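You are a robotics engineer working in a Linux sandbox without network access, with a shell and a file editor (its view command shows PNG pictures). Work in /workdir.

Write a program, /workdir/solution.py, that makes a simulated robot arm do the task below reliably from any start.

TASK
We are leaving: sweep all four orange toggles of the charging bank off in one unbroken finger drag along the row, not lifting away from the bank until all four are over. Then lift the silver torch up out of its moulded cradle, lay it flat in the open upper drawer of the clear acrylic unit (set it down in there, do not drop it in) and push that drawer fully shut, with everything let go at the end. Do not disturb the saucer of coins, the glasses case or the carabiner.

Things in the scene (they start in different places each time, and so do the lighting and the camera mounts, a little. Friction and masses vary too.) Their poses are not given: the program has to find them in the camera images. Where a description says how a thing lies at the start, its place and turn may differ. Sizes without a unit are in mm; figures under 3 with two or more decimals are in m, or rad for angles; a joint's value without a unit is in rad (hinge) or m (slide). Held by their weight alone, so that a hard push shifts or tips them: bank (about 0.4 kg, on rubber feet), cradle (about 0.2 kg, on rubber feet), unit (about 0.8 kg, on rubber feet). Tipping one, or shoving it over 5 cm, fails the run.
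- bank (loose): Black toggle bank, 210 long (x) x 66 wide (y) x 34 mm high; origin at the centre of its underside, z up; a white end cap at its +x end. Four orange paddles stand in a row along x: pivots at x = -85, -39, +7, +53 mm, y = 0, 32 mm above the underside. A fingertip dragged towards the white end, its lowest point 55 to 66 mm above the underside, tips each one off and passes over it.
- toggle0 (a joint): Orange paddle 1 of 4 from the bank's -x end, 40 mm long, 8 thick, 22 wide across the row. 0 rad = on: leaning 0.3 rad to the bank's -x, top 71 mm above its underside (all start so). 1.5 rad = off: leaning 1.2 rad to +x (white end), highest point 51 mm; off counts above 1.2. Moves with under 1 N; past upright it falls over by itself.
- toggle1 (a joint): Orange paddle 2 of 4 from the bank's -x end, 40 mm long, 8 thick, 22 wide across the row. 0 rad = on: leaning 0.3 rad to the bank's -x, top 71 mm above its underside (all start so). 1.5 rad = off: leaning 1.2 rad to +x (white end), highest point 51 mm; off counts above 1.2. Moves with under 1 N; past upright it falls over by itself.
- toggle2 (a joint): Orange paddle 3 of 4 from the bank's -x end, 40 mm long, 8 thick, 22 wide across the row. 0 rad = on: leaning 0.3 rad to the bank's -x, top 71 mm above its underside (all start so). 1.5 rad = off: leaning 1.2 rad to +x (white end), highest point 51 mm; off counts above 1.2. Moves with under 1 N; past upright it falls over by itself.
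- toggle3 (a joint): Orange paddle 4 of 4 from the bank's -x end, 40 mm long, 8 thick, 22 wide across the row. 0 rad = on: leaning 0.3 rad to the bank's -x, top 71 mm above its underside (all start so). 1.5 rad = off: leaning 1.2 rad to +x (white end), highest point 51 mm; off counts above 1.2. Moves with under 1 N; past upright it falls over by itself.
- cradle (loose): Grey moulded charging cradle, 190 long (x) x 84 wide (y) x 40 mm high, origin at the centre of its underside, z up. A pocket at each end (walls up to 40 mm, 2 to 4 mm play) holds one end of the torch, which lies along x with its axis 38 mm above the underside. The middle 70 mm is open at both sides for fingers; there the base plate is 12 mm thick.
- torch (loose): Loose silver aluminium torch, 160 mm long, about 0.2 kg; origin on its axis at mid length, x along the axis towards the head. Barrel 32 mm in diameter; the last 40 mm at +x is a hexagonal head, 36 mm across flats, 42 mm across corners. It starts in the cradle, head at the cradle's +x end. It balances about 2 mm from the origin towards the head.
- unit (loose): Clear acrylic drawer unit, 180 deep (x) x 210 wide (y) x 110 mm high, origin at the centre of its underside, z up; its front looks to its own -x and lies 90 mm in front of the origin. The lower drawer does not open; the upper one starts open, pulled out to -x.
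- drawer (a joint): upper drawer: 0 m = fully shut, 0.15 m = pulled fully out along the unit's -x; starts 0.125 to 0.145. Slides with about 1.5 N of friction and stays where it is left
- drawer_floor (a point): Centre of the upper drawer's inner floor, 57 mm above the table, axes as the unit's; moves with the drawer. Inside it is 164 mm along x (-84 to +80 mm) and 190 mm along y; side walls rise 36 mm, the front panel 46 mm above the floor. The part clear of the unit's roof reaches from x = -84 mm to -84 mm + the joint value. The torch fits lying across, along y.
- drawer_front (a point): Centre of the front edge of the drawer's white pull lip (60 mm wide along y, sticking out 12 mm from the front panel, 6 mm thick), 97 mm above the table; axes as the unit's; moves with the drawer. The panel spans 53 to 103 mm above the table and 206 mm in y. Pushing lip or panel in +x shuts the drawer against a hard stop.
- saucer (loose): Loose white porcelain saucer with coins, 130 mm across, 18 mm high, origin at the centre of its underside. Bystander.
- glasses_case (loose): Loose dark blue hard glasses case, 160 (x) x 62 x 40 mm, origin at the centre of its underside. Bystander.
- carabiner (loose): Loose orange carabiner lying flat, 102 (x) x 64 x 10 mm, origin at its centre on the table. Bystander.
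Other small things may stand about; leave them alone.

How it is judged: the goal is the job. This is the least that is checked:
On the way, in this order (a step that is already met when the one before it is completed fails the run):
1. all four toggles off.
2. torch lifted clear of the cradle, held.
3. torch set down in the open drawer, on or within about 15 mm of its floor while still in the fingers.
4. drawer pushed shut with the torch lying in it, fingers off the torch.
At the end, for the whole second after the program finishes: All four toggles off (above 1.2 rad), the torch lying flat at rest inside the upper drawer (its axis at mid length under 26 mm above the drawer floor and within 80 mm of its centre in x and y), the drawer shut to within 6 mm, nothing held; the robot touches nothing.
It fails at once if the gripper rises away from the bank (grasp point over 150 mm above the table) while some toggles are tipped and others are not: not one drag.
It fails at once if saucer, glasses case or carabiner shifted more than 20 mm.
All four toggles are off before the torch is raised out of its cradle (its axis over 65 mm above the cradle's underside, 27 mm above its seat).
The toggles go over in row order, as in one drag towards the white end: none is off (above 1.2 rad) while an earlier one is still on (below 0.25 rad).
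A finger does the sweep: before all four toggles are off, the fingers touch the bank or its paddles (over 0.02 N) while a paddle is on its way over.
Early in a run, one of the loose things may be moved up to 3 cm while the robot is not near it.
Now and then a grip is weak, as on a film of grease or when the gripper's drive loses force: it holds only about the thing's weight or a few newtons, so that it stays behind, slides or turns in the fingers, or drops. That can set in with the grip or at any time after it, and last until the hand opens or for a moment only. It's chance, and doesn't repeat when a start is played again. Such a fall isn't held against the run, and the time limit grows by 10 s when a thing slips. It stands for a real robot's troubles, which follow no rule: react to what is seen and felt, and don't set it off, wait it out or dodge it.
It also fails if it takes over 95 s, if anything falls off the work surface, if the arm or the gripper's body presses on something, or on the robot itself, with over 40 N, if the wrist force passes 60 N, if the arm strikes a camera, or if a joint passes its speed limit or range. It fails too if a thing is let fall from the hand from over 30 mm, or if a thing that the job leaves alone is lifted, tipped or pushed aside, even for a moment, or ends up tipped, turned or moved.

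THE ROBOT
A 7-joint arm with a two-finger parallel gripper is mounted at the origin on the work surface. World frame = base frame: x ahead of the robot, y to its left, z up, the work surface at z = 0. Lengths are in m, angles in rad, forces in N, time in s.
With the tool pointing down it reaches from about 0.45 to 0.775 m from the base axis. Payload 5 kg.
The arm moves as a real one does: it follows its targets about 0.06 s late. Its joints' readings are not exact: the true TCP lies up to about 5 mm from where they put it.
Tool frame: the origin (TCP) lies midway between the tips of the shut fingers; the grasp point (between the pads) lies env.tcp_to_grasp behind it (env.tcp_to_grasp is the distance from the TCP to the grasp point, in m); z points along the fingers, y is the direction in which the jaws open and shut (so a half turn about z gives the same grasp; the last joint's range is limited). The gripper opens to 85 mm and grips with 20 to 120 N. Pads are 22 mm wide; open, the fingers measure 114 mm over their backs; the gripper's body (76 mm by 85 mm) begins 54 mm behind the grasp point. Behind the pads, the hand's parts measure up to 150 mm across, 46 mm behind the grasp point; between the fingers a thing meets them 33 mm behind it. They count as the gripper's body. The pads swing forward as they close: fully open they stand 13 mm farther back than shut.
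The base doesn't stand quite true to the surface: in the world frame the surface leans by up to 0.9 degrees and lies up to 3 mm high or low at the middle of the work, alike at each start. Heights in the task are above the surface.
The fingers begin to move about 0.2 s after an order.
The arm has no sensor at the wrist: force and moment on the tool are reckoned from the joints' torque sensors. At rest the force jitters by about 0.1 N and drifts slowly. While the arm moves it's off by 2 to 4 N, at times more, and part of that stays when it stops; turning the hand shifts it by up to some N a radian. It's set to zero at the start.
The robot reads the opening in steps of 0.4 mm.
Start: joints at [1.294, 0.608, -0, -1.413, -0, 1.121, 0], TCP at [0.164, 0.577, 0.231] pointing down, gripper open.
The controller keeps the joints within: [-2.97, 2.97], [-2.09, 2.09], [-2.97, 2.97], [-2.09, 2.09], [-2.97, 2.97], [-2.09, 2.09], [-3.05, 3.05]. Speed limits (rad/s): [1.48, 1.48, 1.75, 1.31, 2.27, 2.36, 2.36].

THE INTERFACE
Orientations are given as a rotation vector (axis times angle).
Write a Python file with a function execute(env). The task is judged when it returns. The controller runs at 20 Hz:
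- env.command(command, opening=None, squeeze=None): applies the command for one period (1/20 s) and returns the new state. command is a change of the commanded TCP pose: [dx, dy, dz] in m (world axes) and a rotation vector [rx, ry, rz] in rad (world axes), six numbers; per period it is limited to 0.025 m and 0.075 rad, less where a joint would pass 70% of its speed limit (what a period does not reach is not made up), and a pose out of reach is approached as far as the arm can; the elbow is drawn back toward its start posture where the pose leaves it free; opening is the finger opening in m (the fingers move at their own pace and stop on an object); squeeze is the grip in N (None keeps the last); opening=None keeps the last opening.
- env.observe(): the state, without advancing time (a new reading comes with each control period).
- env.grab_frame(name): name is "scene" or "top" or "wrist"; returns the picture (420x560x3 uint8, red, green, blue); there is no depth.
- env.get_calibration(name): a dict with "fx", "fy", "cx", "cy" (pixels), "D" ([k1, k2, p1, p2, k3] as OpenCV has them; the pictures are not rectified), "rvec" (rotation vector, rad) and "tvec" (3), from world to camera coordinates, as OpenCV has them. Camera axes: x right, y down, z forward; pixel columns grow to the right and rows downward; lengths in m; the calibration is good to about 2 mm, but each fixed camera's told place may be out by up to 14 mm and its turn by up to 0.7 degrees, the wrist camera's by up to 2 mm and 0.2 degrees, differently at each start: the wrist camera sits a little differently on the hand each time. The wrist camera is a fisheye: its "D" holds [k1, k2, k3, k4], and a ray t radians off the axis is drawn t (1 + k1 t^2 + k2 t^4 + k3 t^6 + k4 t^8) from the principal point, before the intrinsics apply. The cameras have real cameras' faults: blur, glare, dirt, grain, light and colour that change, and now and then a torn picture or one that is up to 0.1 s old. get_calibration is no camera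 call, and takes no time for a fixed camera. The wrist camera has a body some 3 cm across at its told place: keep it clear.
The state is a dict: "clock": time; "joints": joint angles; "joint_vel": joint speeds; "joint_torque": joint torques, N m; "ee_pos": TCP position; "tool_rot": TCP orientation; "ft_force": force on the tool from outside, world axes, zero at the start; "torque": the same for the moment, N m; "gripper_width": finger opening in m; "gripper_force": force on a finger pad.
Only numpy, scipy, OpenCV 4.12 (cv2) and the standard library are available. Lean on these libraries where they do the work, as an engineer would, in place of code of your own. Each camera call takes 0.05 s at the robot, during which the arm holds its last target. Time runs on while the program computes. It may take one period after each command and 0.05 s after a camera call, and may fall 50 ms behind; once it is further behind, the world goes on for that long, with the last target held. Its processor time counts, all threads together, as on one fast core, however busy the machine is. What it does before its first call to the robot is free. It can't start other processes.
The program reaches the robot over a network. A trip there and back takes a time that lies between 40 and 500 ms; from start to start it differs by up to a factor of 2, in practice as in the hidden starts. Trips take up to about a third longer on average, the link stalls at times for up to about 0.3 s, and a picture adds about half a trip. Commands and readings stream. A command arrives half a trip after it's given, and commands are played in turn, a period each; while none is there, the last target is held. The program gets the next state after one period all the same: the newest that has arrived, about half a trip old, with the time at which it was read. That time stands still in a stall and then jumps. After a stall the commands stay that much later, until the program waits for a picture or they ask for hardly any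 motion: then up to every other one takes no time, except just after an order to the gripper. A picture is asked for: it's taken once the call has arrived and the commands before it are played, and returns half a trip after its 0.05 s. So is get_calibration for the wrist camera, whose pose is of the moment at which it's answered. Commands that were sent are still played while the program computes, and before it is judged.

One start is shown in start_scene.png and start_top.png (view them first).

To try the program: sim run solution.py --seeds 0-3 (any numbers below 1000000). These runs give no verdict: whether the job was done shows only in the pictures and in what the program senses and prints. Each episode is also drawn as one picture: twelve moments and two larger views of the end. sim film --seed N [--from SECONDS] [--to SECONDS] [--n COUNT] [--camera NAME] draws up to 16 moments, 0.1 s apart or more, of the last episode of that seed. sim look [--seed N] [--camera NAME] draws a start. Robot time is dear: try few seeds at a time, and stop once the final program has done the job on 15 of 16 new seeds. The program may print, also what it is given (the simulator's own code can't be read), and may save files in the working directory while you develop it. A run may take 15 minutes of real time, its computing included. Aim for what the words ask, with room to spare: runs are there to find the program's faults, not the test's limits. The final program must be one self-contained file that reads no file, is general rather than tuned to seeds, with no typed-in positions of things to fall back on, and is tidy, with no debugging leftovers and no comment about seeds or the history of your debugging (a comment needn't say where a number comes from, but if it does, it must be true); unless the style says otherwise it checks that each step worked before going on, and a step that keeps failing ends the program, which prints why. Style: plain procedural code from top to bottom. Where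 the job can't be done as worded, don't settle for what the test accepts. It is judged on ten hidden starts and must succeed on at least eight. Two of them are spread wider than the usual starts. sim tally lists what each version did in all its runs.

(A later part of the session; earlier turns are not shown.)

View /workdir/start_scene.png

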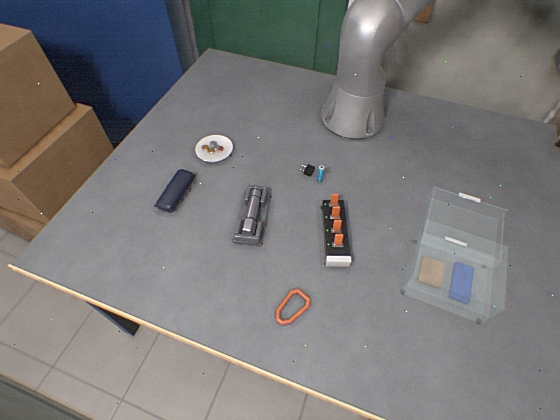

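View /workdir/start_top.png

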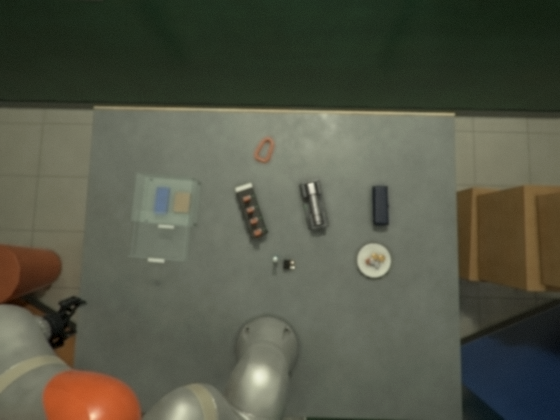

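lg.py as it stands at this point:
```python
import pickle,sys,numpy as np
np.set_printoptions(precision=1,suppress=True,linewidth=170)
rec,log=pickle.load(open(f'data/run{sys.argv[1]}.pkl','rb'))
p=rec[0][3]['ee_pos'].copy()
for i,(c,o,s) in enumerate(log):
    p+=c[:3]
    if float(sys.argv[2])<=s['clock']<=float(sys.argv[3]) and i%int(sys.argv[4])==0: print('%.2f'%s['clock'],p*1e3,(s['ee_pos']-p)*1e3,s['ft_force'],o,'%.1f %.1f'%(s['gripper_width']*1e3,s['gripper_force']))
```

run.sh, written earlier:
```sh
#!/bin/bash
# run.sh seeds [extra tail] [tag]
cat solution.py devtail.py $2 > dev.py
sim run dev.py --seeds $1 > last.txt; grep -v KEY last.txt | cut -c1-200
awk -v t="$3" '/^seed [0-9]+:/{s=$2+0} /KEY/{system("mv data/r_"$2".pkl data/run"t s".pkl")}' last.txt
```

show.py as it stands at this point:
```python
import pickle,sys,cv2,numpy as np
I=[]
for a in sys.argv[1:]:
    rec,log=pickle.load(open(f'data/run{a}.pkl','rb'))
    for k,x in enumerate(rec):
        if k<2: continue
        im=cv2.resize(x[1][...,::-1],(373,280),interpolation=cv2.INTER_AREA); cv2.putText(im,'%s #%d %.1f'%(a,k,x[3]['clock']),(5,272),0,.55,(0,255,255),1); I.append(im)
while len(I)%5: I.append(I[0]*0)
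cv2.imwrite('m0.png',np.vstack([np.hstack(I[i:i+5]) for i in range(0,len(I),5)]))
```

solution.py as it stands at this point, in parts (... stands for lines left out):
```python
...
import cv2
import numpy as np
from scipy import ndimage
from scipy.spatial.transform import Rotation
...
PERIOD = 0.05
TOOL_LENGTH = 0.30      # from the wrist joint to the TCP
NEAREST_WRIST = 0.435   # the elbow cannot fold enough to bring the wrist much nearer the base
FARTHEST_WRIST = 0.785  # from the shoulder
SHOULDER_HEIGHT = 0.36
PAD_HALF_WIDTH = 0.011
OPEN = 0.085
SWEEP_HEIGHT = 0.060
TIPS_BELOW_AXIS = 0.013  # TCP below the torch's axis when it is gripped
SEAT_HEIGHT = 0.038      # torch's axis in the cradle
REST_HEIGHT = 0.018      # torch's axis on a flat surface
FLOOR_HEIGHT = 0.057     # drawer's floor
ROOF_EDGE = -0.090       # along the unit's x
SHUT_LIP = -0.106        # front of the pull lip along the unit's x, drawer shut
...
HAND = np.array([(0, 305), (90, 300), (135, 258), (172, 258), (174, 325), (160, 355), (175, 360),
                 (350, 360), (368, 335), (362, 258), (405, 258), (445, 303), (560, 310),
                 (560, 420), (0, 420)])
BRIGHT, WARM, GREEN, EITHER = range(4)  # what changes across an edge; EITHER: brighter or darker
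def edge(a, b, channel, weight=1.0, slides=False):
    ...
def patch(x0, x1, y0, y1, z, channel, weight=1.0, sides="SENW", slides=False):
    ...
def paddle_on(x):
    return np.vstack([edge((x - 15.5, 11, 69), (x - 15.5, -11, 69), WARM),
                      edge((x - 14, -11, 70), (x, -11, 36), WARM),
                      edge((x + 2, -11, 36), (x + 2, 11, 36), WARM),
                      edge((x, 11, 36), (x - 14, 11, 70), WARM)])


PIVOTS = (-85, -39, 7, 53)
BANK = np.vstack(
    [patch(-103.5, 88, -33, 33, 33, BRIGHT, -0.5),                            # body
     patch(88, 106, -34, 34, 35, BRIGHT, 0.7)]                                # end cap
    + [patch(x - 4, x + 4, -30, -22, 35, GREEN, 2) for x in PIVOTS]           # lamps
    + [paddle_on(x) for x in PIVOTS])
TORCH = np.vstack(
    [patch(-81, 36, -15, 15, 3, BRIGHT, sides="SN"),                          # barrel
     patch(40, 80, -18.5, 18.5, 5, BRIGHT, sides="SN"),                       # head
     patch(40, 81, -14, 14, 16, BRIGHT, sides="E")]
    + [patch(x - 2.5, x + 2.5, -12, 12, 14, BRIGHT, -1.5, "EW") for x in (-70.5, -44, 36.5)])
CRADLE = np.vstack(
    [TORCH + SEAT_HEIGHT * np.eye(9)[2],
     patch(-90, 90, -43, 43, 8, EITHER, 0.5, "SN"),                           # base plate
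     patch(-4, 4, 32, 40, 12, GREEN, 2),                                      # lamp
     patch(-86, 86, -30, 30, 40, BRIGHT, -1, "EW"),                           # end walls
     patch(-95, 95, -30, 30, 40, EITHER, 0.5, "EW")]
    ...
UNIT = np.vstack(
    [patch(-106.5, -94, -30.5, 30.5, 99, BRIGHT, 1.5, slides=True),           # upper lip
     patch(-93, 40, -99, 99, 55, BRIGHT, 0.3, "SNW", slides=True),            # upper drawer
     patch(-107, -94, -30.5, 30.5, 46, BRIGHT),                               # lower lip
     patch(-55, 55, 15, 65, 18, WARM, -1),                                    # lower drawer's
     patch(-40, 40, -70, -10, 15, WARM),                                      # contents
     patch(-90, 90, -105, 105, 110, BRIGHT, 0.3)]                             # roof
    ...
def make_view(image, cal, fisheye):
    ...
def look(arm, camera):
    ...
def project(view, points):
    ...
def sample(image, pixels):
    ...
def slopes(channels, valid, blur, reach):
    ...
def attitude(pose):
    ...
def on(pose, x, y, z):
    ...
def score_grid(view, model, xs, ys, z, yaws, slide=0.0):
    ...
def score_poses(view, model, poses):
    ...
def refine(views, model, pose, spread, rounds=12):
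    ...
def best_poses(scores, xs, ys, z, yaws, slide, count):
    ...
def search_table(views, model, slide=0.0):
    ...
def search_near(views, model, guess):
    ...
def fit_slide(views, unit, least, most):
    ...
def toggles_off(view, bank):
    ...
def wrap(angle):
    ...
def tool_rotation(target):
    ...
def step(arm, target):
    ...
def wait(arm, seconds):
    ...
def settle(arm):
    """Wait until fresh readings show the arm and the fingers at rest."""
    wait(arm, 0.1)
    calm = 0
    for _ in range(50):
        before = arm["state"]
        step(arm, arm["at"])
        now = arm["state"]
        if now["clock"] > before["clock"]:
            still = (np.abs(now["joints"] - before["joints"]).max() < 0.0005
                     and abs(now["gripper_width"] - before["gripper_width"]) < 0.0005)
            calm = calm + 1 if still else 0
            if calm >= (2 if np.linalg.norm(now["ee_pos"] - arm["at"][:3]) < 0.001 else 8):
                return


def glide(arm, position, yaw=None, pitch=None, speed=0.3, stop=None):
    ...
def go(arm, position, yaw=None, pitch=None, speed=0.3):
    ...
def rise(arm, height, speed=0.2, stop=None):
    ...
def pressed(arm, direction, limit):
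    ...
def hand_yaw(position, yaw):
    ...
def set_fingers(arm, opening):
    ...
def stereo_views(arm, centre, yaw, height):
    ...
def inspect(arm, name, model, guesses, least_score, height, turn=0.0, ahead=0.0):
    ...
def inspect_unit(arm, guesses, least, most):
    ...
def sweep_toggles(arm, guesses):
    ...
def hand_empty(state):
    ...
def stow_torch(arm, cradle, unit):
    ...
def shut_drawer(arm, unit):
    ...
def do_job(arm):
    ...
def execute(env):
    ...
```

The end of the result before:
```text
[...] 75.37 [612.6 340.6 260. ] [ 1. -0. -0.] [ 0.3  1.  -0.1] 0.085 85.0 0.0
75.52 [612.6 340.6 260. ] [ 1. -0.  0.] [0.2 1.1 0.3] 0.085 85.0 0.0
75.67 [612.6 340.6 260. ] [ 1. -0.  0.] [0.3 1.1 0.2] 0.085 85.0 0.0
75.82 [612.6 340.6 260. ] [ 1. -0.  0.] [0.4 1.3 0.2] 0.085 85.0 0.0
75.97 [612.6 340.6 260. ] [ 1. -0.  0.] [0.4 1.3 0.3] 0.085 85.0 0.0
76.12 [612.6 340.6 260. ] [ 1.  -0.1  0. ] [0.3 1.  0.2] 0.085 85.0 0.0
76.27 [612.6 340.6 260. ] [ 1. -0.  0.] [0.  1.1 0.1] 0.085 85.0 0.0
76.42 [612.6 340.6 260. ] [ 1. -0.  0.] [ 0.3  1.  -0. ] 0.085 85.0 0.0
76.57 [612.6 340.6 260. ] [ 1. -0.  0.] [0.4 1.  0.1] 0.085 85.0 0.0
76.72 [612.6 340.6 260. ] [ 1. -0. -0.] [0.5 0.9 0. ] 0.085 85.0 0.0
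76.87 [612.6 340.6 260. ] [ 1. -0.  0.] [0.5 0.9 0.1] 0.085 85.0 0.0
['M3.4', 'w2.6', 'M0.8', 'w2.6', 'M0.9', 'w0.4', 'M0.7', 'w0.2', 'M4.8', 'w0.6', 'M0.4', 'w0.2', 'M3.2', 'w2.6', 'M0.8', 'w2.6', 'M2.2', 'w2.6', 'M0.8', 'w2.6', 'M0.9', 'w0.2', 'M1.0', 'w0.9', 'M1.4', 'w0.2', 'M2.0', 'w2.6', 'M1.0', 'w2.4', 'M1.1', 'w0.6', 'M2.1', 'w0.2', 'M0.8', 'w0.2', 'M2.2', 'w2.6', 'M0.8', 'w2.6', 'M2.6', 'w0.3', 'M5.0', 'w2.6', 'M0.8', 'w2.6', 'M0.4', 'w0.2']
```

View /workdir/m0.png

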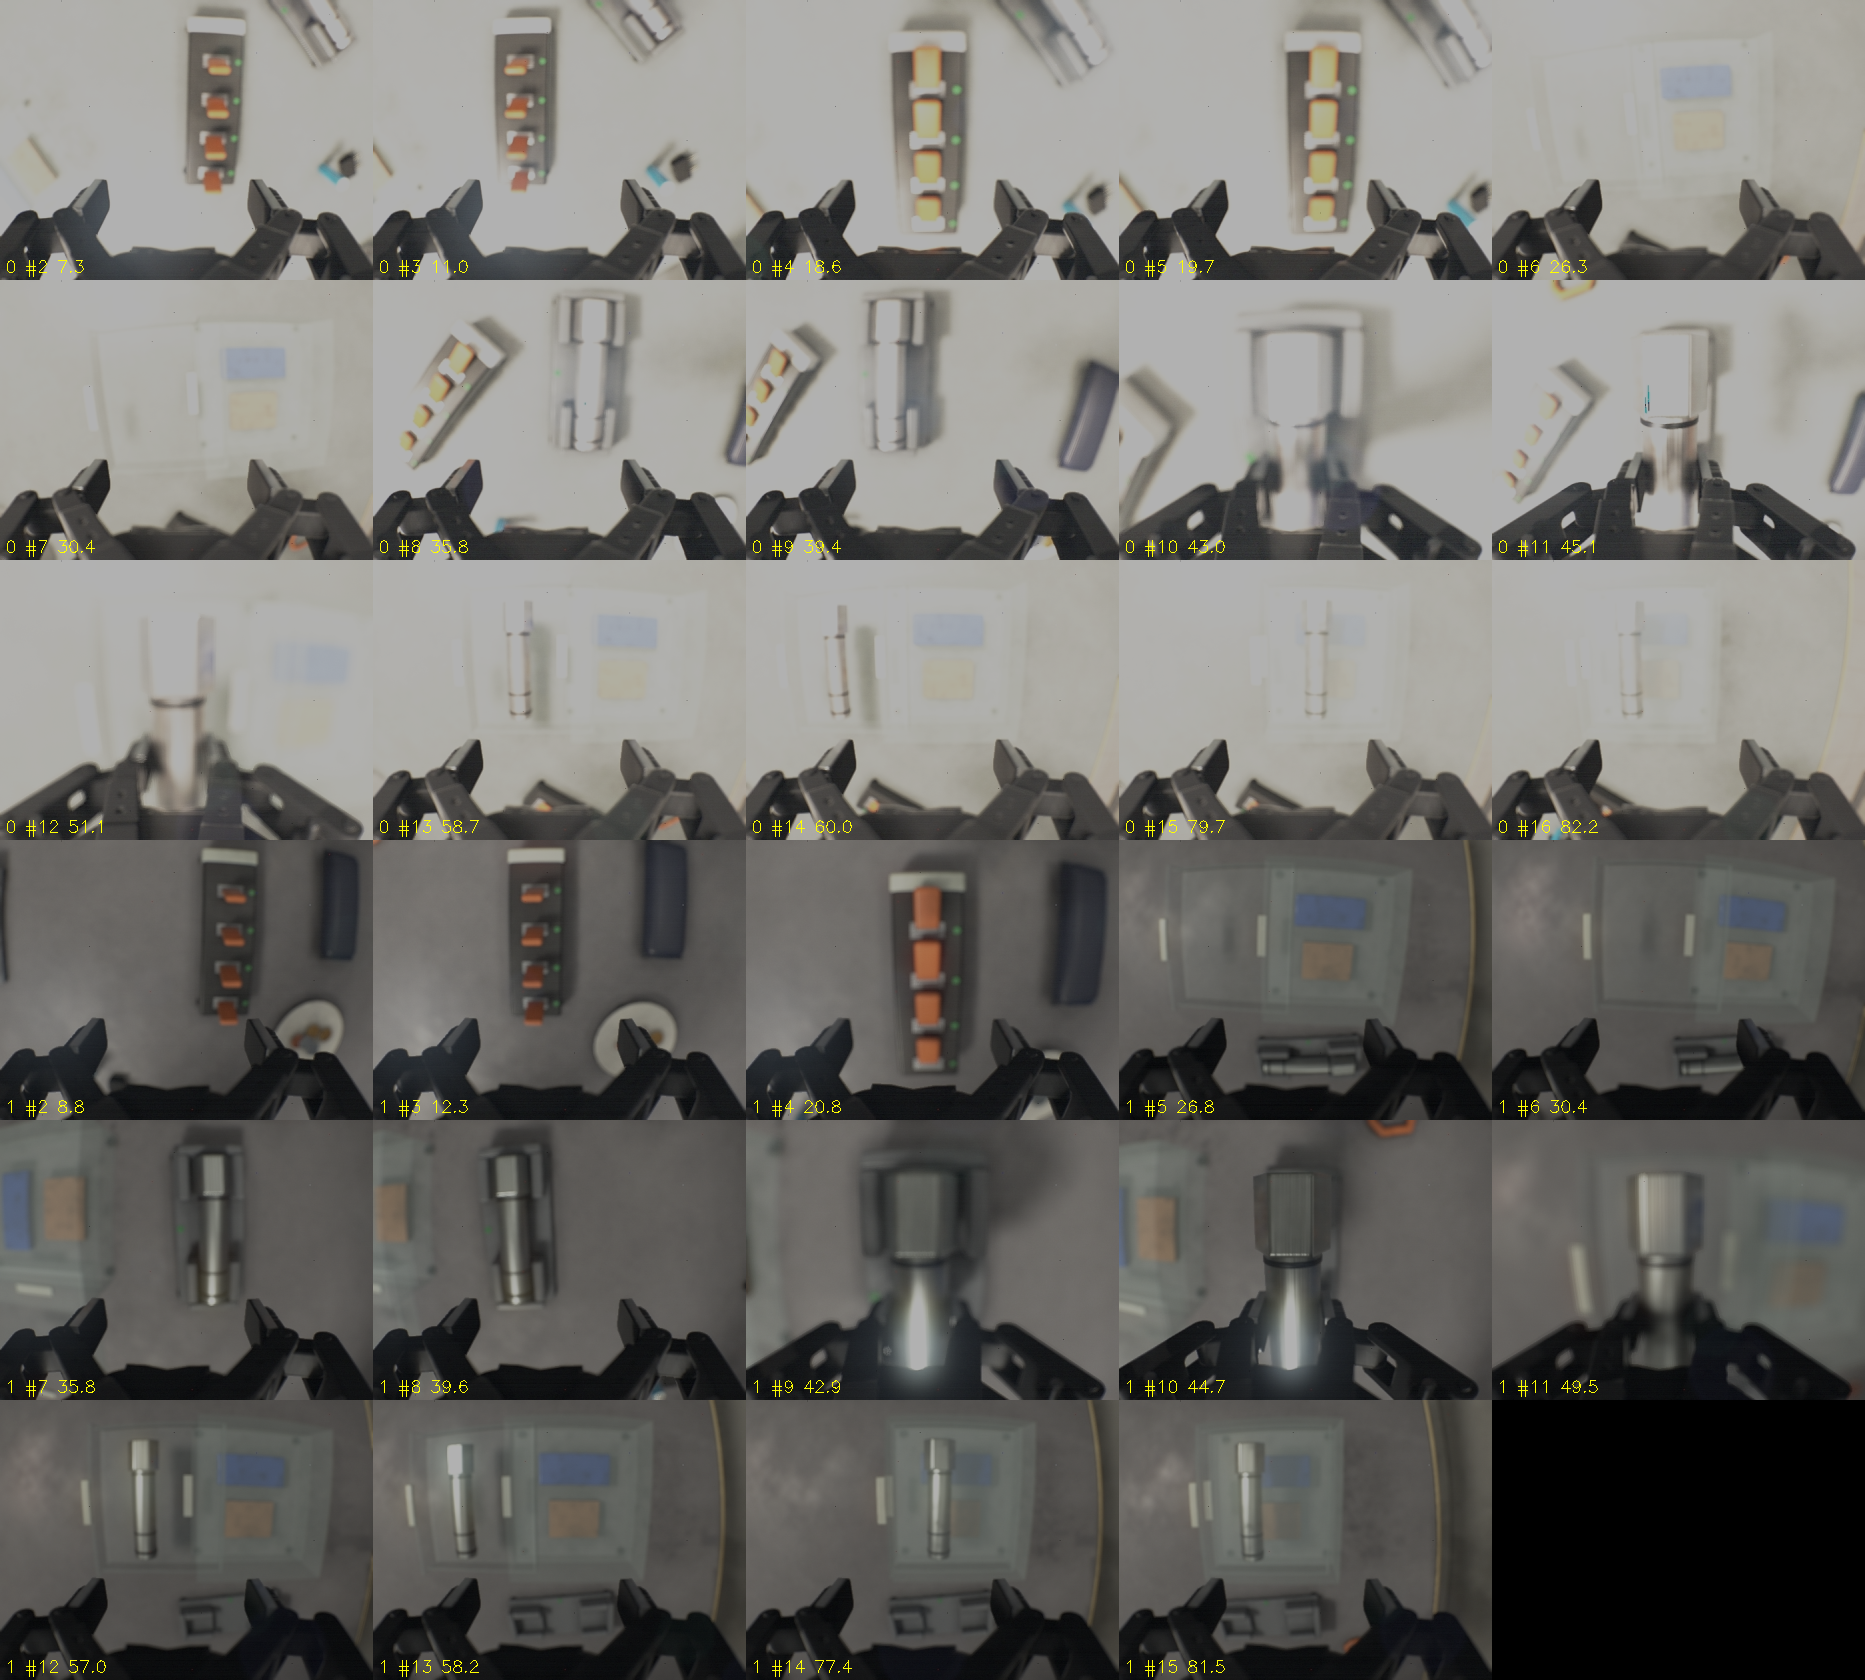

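```bash
cd /workdir; python3 lg.py 0 72.2 74.4 2; cat > edit.py <<'E'
s=open('solution.py').read()
a=s.index('TORCH = np.vstack('); b=s.index('     patch(-90, 90, -43')
s=s[:a]+'''RINGS = np.vstack([patch(x - 2.5, x + 2.5, -12, 12, 14, BRIGHT, -1.5, "EW")
                   for x in (-70.5, -44, 36.5)])
TORCH = np.vstack(
    [RINGS,
     patch(-80, 36, -16, 16, 1, EITHER, 0.7, "SN"),                           # barrel
     patch(-80, 36, -10, 10, 12, BRIGHT, 0.5, "SN"),                          # its sheen
     patch(40, 80, -20.5, 20.5, 1, EITHER, 1, "SN"),                          # head
     patch(40, 80, -12, 12, 17, EITHER, 1.5, "E")])
CRADLE = np.vstack(
    [RINGS + SEAT_HEIGHT * np.eye(9)[2],
     patch(-81, 36, -15, 15, 41, BRIGHT, 1, "SN"),                            # torch's barrel
     patch(40, 80, -18.5, 18.5, 43, BRIGHT, 1, "SN"),                         # torch's head
     patch(40, 81, -14, 14, 54, BRIGHT, 1, "E"),
'''+s[b:]
s=s.replace('''(np.abs(now["joints"] - before["joints"]).max() < 0.0005''','''(np.linalg.norm(now["ee_pos"] - before["ee_pos"]) < 0.0004''')
s=s.replace('''arm["at"][:3]) < 0.001 else 8''','''arm["at"][:3]) < 0.002 else 8''')
open('solution.py','w').write(s)
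E
python3 edit.py; cat > t5.py <<'E'
from solution import *
import pickle,sys,time
np.set_printoptions(precision=3,suppress=True,linewidth=170)
for a in sys.argv[1:]:
    rec,log=pickle.load(open(f'data/run{a}.pkl','rb'))
    for k,(n,im,c,st) in enumerate(rec):
        if .026<st['gripper_width']<.04:
            v=make_view(im,c,True); v['valid'][245:]=0
            R=(Rotation.from_rotvec(st['tool_rot'])*Rotation.from_euler('x',np.pi)).as_matrix()
            v['cal']=dict(c,tvec=v['rot']@st['ee_pos']+c['tvec']); v['rot']=v['rot']@R
            T=np.array([[x*np.cos(p),0,z-x*np.sin(p),0,p,0] for x in np.arange(-.03,.03,.0015) for z in (.001,.007,.013) for p in np.arange(-.9,.9,.06)])
            sc=score_poses(v,TORCH,T)
            print(a,k,*refine([v],TORCH,T[sc.argmax()],[.001,.001,.002,0,.03,0]),*refine([v],TORCH,np.array([-.002,0,.013,0,0,0]),[.001,.001,.0,0,.02,0]))
    for ks in ((-4,-3),(-2,-1)):
        V=[make_view(*rec[k][1:3],True) for k in ks]; c=rec[ks[0]][3]['ee_pos']; t=time.time()
        xs,ys=(q+np.arange(-.2,.2,.003) for q in c[:2]); yaws=np.radians(np.arange(-180,180,5)); out=[]
        for z in (.02,.04,.06,.08):
            g=sum(score_grid(v,TORCH,xs,ys,z,yaws) for v in V)
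            out+=[refine(V,TORCH,p,[.002,.002,.008,.03,.1,0]) for p in best_poses(g,xs,ys,z,yaws,0,2)]
        out.sort(key=lambda o:-o[1].sum()); print(time.time()-t)
        for o in out[:6]: print('    ',*o)
E
python3 t5.py 0 1 2
```

```text
72.25 [460.3 405.8  93.1] [-1.1 -0.1 -0. ] [ 3.  -5.5 -0.2] 0.0 0.0 0.8
72.35 [461.  405.8  93.1] [-1.1 -0.1 -0. ] [ 2.7 -5.7 -0.5] 0.0 0.0 0.8
72.45 [461.7 405.8  93.1] [-1.1 -0.1 -0. ] [ 3.9 -5.1  0.4] 0.0 0.0 0.8
72.55 [462.4 405.9  93.1] [-1.1 -0.1 -0. ] [ 3.7 -6.1  0.3] 0.0 0.0 0.8
72.65 [463.1 405.9  93.1] [-1.1 -0.1 -0. ] [ 2.9 -6.2  0.6] 0.0 0.0 0.8
72.75 [463.8 406.   93.1] [-1.1 -0.1 -0. ] [ 2.4 -6.1  0.3] 0.0 0.0 0.8
72.85 [464.5 406.   93.1] [-1.1 -0.1 -0. ] [ 2.2 -5.5  0.7] 0.0 0.0 0.8
72.95 [465.1 406.1  93.1] [-1.1 -0.1 -0. ] [ 2.7 -5.2  0.1] 0.0 0.0 0.8
73.05 [465.8 406.1  93.1] [-1.3 -0.1 -0.1] [-0.3 -5.8  1.2] 0.0 0.0 2.3
73.15 [466.5 406.2  93.1] [-1.4 -0.1 -0. ] [-0.4 -4.9  1.2] 0.0 0.0 2.3
73.25 [466.1 406.1  93.1] [-0.3 -0.  -0.1] [-0.7 -5.4  2.1] 0.0 0.0 2.3
73.36 [460.7 405.8  93.1] [ 5.5  0.4 -0.1] [ 1.4 -5.4  0.2] 0.0 0.0 1.2
73.44 [452.7 405.3  93.1] [11.6  0.7 -0.1] [ 5.7 -5.6 -0.3] 0.0 0.0 0.0
73.55 [447.3 404.9  93.1] [ 9.4  0.6 -0. ] [ 4.9 -5.6 -1.4] 0.0 0.0 0.0
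73.65 [446.7 404.9  93.3] [ 2.7  0.2 -0.2] [ 4.8 -5.  -0.3] 0.085 0.0 0.0
73.74 [446.7 404.9  97.2] [ 0.   0.1 -4. ] [ 5.7 -4.2 -0. ] 0.085 0.0 0.0
73.85 [446.7 404.9 108.8] [ -0.1  -0.1 -14.1] [ 4.5 -4.3 -1.9] 0.085 0.0 0.0
73.96 [446.7 404.9 126.5] [ -0.2  -0.2 -23.4] [ 4.5 -4.8 -2.1] 0.085 7.2 0.0
74.05 [446.7 404.9 144.3] [ -0.1  -0.1 -26.9] [ 4.9 -6.2 -0.9] 0.085 20.7 0.0
74.15 [446.7 404.9 155.9] [  0.   0. -20.] [ 5.1 -5.   0.4] 0.085 35.9 0.0
74.25 [446.7 404.9 159.7] [ 0.1  0.1 -8.6] [ 5.1 -5.   1. ] 0.085 50.7 0.0
74.35 [446.8 404.9 160. ] [ 0.2  0.2 -1.3] [ 4.7 -5.1  0.3] 0.085 65.4 0.0
74.38 [447.3 404.7 160.6] [-0.4  0.3 -0.9] [ 4.3 -5.3  0.1] 0.085 69.8 0.0
0 10 [ 0.009 -0.     0.01   0.    -0.393  0.   ] [0.34] [-0.002  0.001  0.013  0.    -0.003  0.   ] [0.33]
0 11 [ 0.003  0.     0.     0.    -0.152  0.   ] [0.274] [ 0.     0.001  0.013  0.    -0.046  0.   ] [0.294]
0 12 [-0.002  0.     0.003  0.    -0.127  0.   ] [0.357] [-0.001  0.     0.013  0.    -0.028  0.   ] [0.34]
1.5282692909240723
     [ 0.422  0.401  0.079  1.633 -0.036  0.   ] [1.064 0.93 ]
     [0.421 0.4   0.074 1.646 0.025 0.   ] [1.054 0.913]
     [ 0.565  0.332  0.063 -3.111 -0.003  0.   ] [0.49  0.537]
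     [ 0.407  0.382  0.038 -1.58   0.152  0.   ] [0.316 0.7  ]
     [ 0.322  0.395  0.039  1.62  -0.081  0.   ] [0.582 0.343]
     [0.597 0.491 0.092 0.117 0.282 0.   ] [0.368 0.513]
1.5512495040893555
     [ 0.558  0.409  0.077  1.63  -0.027  0.   ] [1.004 1.031]
     [ 0.559  0.402  0.076 -1.511  0.062  0.   ] [0.7   0.753]
     [0.608 0.293 0.046 0.067 0.018 0.   ] [0.467 0.63 ]
     [ 0.604  0.309  0.081  0.123 -0.068  0.   ] [0.5   0.578]
     [0.607 0.299 0.059 0.051 0.063 0.   ] [0.46  0.618]
     [ 0.57   0.282  0.026 -3.036  0.083  0.   ] [0.523 0.51 ]
1 9 [-0.002  0.004  0.013  0.    -0.001  0.   ] [0.395] [-0.002  0.004  0.013  0.    -0.011  0.   ] [0.396]
1 10 [ 0.002  0.001  0.014  0.    -0.101  0.   ] [0.352] [-0.002  0.002  0.013  0.     0.009  0.   ] [0.435]
1 11 [-0.01  -0.    -0.003  0.     0.113  0.   ] [0.273] [-0.002  0.003  0.013  0.    -0.     0.   ] [0.377]
1.531512975692749
     [ 0.5    0.391  0.077  1.417 -0.019  0.   ] [0.971 1.12 ]
     [ 0.497  0.382  0.07  -1.737 -0.005  0.   ] [0.693 0.732]
     [ 0.487  0.41   0.041  1.414 -0.062  0.   ] [0.332 0.769]
     [ 0.479  0.405  0.021  1.373 -0.096  0.   ] [0.276 0.743]
     [ 0.689  0.442  0.087 -0.164  0.048  0.   ] [0.426 0.563]
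     [ 0.684  0.451  0.043 -0.145  0.183  0.   ] [0.416 0.528]
1.2482819557189941
     [ 0.632  0.37   0.077  1.413 -0.031  0.   ] [0.946 0.986]
     [0.632 0.369 0.072 1.404 0.065 0.   ] [0.9   0.947]
     [0.633 0.39  0.054 1.454 0.217 0.   ] [0.565 0.772]
     [ 0.618  0.351  0.022 -1.768  0.17   0.   ] [0.275 0.74 ]
     [ 0.631  0.248  0.04  -0.202  0.075  0.   ] [0.494 0.423]
     [ 0.633  0.24   0.022 -0.226  0.165  0.   ] [0.488 0.428]
2 9 [ 0.001 -0.001  0.005  0.     0.354  0.   ] [0.313] [-0.002  0.002  0.013  0.     0.025  0.   ] [0.295]
2 10 [-0.001  0.001  0.006  0.    -0.024  0.   ] [0.387] [-0.002  0.001  0.013  0.     0.015  0.   ] [0.32]
2 11 [-0.001  0.001  0.014  0.     0.015  0.   ] [0.465] [-0.001  0.001  0.013  0.    -0.008  0.   ] [0.459]
1.024472951889038
     [ 0.434  0.346  0.078  1.663 -0.04   0.   ] [1.103 0.929]
     [ 0.433  0.346  0.078  1.667 -0.029  0.   ] [1.098 0.925]
     [0.426 0.364 0.052 1.719 0.141 0.   ] [0.635 0.687]
     [ 0.335  0.33   0.041 -1.549  0.147  0.   ] [0.705 0.394]
     [ 0.414  0.357  0.025  1.666 -0.024  0.   ] [0.337 0.759]
     [ 0.571  0.439  0.074  0.04  -0.142  0.   ] [0.481 0.567]
1.0209546089172363
     [ 0.572  0.359  0.078  1.66  -0.029  0.   ] [1.021 1.053]
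     [ 0.572  0.352  0.076 -1.51   0.072  0.   ] [0.786 0.81 ]
     [0.606 0.241 0.043 0.026 0.161 0.   ] [0.642 0.611]
     [0.607 0.233 0.024 0.047 0.119 0.   ] [0.611 0.61 ]
     [ 0.573  0.246  0.059 -3.053  0.015  0.   ] [0.574 0.608]
     [0.609 0.256 0.076 0.092 0.051 0.   ] [0.574 0.558]
```

```bash
cd /workdir; ./run.sh 3-8 | grep -v 'drawn\|^    \['; python3 -c "
import pickle,cv2,numpy as np
I=[]
for a in range(3,9):
    rec,log=pickle.load(open(f'data/run{a}.pkl','rb'))
    J=[x[1][:330,140:420,::-1] for x in rec if x[3]['gripper_width']<.04]; I+=(J+[J[0]*0]*3)[:3]
    print(a,[(round(s['gripper_width']*1e3),round(s['gripper_force'])) for c,o,s in log if o==0 and .026<s['gripper_width']<.034][::6])
cv2.imwrite('m0.png',np.vstack([np.hstack(I[i:i+6]) for i in range(0,len(I),6)]))"
```

View /workdir/m0.png

```text
seed 3: ran (54.88 s, 3.03 s of it while the program computed)
  peaks (forces smoothed over 0.04 s; joint_speed as a share of its limit): {'wrist_N': 9.69, 'joint_speed': 0.68}
  printed:
    toggle bank 7.0667 [ 0.5534 -0.3107  0.0002  0.0977  0.      0.    ] [1.6619 1.5958] [-0.003  0.008  0.    -0.007  0.     0.   ]
    toggles [0.7707 0.7799 0.7644 0.6884] [-0.2165  0.4543  0.3595  0.293 ]
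    drawer unit 19.925 [ 0.6073  0.4028  0.0094 -0.1088  0.      0.135 ] [1.3558 1.3372] [ 0.015 -0.003  0.009 -0.004  0.     0.   ]
    torch in its cradle 24.3833 [ 0.5882 -0.0551  0.0019 -0.2544  0.      0.    ] [0.9397 0.8429] [-0.004  0.002  0.002 -0.045  0.     0.   ]
    touch True -0.0022692307692307734
    drawer unit 39.6667 [ 0.6077  0.4023  0.0067 -0.1096  0.      0.1375] [1.3266 1.3716] [-0. -0. -0. -0.  0.  0.]
    stop False 0.0039999999999999905
    drawer unit 53.0417 [ 0.61    0.4018  0.0056 -0.1102  0.      0.    ] [0.9043 0.9618] [ 0.002 -0.    -0.    -0.001  0.     0.   ]
seed 4: ran (55.99 s, 3.68 s of it while the program computed)
  peaks (forces smoothed over 0.04 s; joint_speed as a share of its limit): {'wrist_N': 8.29, 'joint_speed': 0.7}
  printed:
    toggle bank 7.175 [ 0.5779 -0.0212 -0.0017  0.0021  0.      0.    ] [1.595  1.6648] [ 0.013  0.005 -0.002  0.002  0.     0.   ]
    toggles [0.6264 0.5756 0.3022 0.3357] [-0.3312  0.3416  0.3036  0.3746]
    drawer unit 19.2917 [0.6787 0.2549 0.008  0.0933 0.     0.135 ] [1.1773 1.1754] [ 0.024 -0.007  0.008 -0.011  0.     0.   ]
    torch in its cradle 23.9917 [ 0.5839 -0.2979 -0.0007 -0.2389  0.      0.    ] [0.9714 0.9058] [ 0.014  0.003 -0.001  0.075  0.     0.   ]
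    touch True -0.0038076923076923105
    drawer unit 39.9917 [0.68   0.2546 0.0034 0.0983 0.     0.1428] [1.423  1.4876] [ 0.    -0.    -0.001  0.     0.     0.   ]
    stop False 0.004000000000000058
    make up [-0.0076 -0.0007  0.0001]
    drawer unit 54.225 [0.6824 0.2547 0.0032 0.0998 0.     0.    ] [0.9699 1.0038] [ 0.002  0.    -0.     0.001  0.     0.   ]
seed 5: ran (59.28 s, 4.06 s of it while the program computed)
  peaks (forces smoothed over 0.04 s; joint_speed as a share of its limit): {'wrist_N': 9.32, 'joint_speed': 0.7}
  printed:
    toggle bank 8.5083 [ 0.6287 -0.2281 -0.002  -0.1118  0.      0.    ] [1.5454 1.5411] [ 0.005  0.005 -0.002 -0.007  0.     0.   ]
    make up [ 0.0097 -0.0012  0.    ]
    toggles [0.8801 0.8838 0.8654 0.8887] [-0.1864  0.4326  0.3542  0.2651]
    drawer unit 22.4667 [ 0.5814  0.4327  0.006  -0.0798  0.      0.135 ] [1.5354 1.547 ] [-0.029  0.022  0.006  0.025  0.     0.   ]
    torch in its cradle 27.1083 [ 0.5583  0.1115  0.0007 -0.3466  0.      0.    ] [0.8213 0.7958] [ 0.002  0.007  0.001 -0.032  0.     0.   ]
    touch True -0.0040000000000000036
    drawer unit 43.3167 [ 0.5812  0.4326  0.0045 -0.0784  0.      0.1359] [1.4929 1.4809] [-0.    -0.    -0.001  0.001  0.    -0.   ]
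    stop False 0.004000000000000018
    drawer unit 57.3667 [ 0.584   0.4322  0.0052 -0.0809  0.      0.    ] [1.0183 1.052 ] [ 0.003 -0.     0.    -0.003  0.     0.   ]
seed 6: ran (54.73 s, 2.94 s of it while the program computed)
  peaks (forces smoothed over 0.04 s; joint_speed as a share of its limit): {'wrist_N': 8.69, 'joint_speed': 0.7}
  printed:
    toggle bank 6.2417 [ 0.6495 -0.0135  0.0014 -0.511   0.      0.    ] [1.5228 1.5264] [-0.001  0.008  0.001  0.013  0.     0.   ]
    make up [ 0.0016 -0.0009  0.    ]
    toggles [0.6264 0.5997 0.4859 0.5123] [-0.2907  0.4186  0.3191  0.3323]
    drawer unit 19.2333 [ 0.6485  0.2694  0.0012 -0.1778  0.      0.135 ] [1.2678 1.181 ] [ 0.02  -0.002  0.001  0.032  0.     0.   ]
    torch in its cradle 23.6417 [ 0.5781 -0.2577  0.002  -0.1262  0.      0.    ] [0.8232 0.8565] [-0.005  0.007  0.002 -0.021  0.     0.   ]
    touch True -0.0011153846153846153
    drawer unit 39.025 [ 0.6468  0.2698  0.0059 -0.179   0.      0.1302] [1.3478 1.3217] [-0.    -0.     0.    -0.001  0.     0.   ]
    stop False 0.003999999999999978
    drawer unit 52.7833 [ 0.6494  0.2693  0.0072 -0.1823  0.      0.    ] [0.8328 0.8778] [ 0.003 -0.001  0.001 -0.003  0.     0.   ]
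seed 7: ran (55.69 s, 3.15 s of it while the program computed)
  peaks (forces smoothed over 0.04 s; joint_speed as a share of its limit): {'wrist_N': 12.61, 'joint_speed': 0.7}
  printed:
    toggle bank 7.2167 [ 0.544  -0.2369 -0.0003 -0.5651  0.      0.    ] [1.6353 1.5415] [ 0.011  0.001 -0.    -0.041  0.     0.   ]
    toggles [0.7468 0.7683 0.7389 0.7251] [-0.2276  0.4409  0.3622  0.3162]
    drawer unit 20.4583 [0.6266 0.3269 0.0106 0.105  0.     0.135 ] [1.2389 1.2466] [-0.01  -0.012  0.011  0.     0.     0.   ]
    torch in its cradle 24.8 [0.5167 0.0152 0.0033 0.2495 0.     0.    ] [0.9053 0.8834] [ 0.01  -0.004  0.003  0.04   0.     0.   ]
    touch True -0.0011153846153846153
    drawer unit 39.0833 [0.627  0.3264 0.0052 0.1047 0.     0.1405] [1.3503 1.3724] [-0.    -0.    -0.    -0.002  0.     0.   ]
    stop False 0.003999999999999959
    make up [-0.0024 -0.0005  0.    ]
    drawer unit 53.875 [0.6296 0.3263 0.0046 0.1033 0.     0.    ] [0.9771 1.009 ] [ 0.003 -0.    -0.    -0.002  0.     0.   ]
seed 8: ran (55.7 s, 3.42 s of it while the program computed)
  peaks (forces smoothed over 0.04 s; joint_speed as a share of its limit): {'wrist_N': 9.23, 'joint_speed': 0.7}
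  printed:
    toggle bank 6.5417 [0.5694 0.1129 0.0014 0.1726 0.     0.    ] [1.6286 1.6515] [-0.009  0.008  0.001 -0.037  0.     0.   ]
    toggles [0.665  0.6692 0.5861 0.5888] [-0.2367  0.4427  0.3541  0.2915]
    drawer unit 18.8667 [ 0.612   0.3649  0.008  -0.1197  0.      0.135 ] [1.4845 1.4883] [-0.007  0.013  0.008 -0.015  0.     0.   ]
    torch in its cradle 23.5583 [ 0.5941 -0.1757 -0.     -0.0885  0.      0.    ] [0.8244 0.791 ] [-0.011  0.008 -0.     0.016  0.     0.   ]
    touch True -0.0026538461538461594
    drawer unit 39.6 [ 0.6121  0.3648  0.0051 -0.118   0.      0.1377] [1.4748 1.4947] [-0.    -0.    -0.     0.001  0.    -0.   ]
    stop False 0.004000000000000033
    drawer unit 53.7667 [ 0.6144  0.3646  0.0063 -0.1189  0.      0.    ] [1.0319 1.1108] [ 0.002 -0.     0.001 -0.001  0.     0.   ]
6 run
3 [(30, 0), (30, 69), (30, 69), (30, 69), (30, 69), (30, 69), (30, 69), (30, 69), (30, 69), (30, 69), (30, 69), (30, 69), (30, 69), (30, 69), (30, 69), (30, 69), (30, 69), (30, 69), (30, 69), (30, 69), (30, 69), (30, 69), (30, 69), (30, 69)]
4 [(29, 0), (30, 69), (30, 69), (30, 69), (30, 69), (30, 69), (30, 69), (30, 69), (30, 69), (30, 69), (30, 69), (30, 69), (30, 69), (30, 69), (30, 69), (30, 69), (30, 69), (30, 69), (30, 69), (30, 69), (30, 69), (30, 69), (30, 69), (30, 69), (30, 69), (30, 69)]
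5 [(30, 68), (30, 69), (30, 69), (30, 69), (30, 69), (30, 69), (30, 69), (30, 69), (30, 69), (30, 69), (30, 69), (30, 69), (30, 69), (30, 69), (30, 69), (30, 69), (30, 69), (30, 69), (30, 69), (30, 69), (30, 69), (30, 69), (30, 69), (30, 69)]
6 [(29, 0), (30, 69), (30, 69), (30, 69), (30, 69), (30, 69), (30, 69), (30, 69), (30, 69), (30, 69), (30, 69), (30, 69), (30, 69), (30, 69), (30, 69), (30, 69), (30, 69), (30, 69), (30, 69), (30, 69), (30, 69), (30, 69), (30, 69), (30, 69), (30, 69)]
7 [(29, 0), (30, 68), (30, 69), (30, 69), (30, 69), (30, 69), (30, 69), (30, 69), (30, 69), (30, 69), (30, 69), (30, 69), (30, 69), (30, 69), (30, 69), (30, 69), (30, 69), (30, 69), (30, 69), (30, 69), (30, 69)]
8 [(30, 0), (30, 69), (30, 69), (30, 69), (30, 69), (30, 69), (30, 69), (30, 69), (30, 69), (30, 69), (30, 69), (30, 69), (30, 69), (30, 69), (30, 69), (30, 69), (30, 69), (30, 69), (30, 69), (30, 69), (30, 69), (30, 69), (30, 69), (30, 69), (30, 69), (30, 69)]
```

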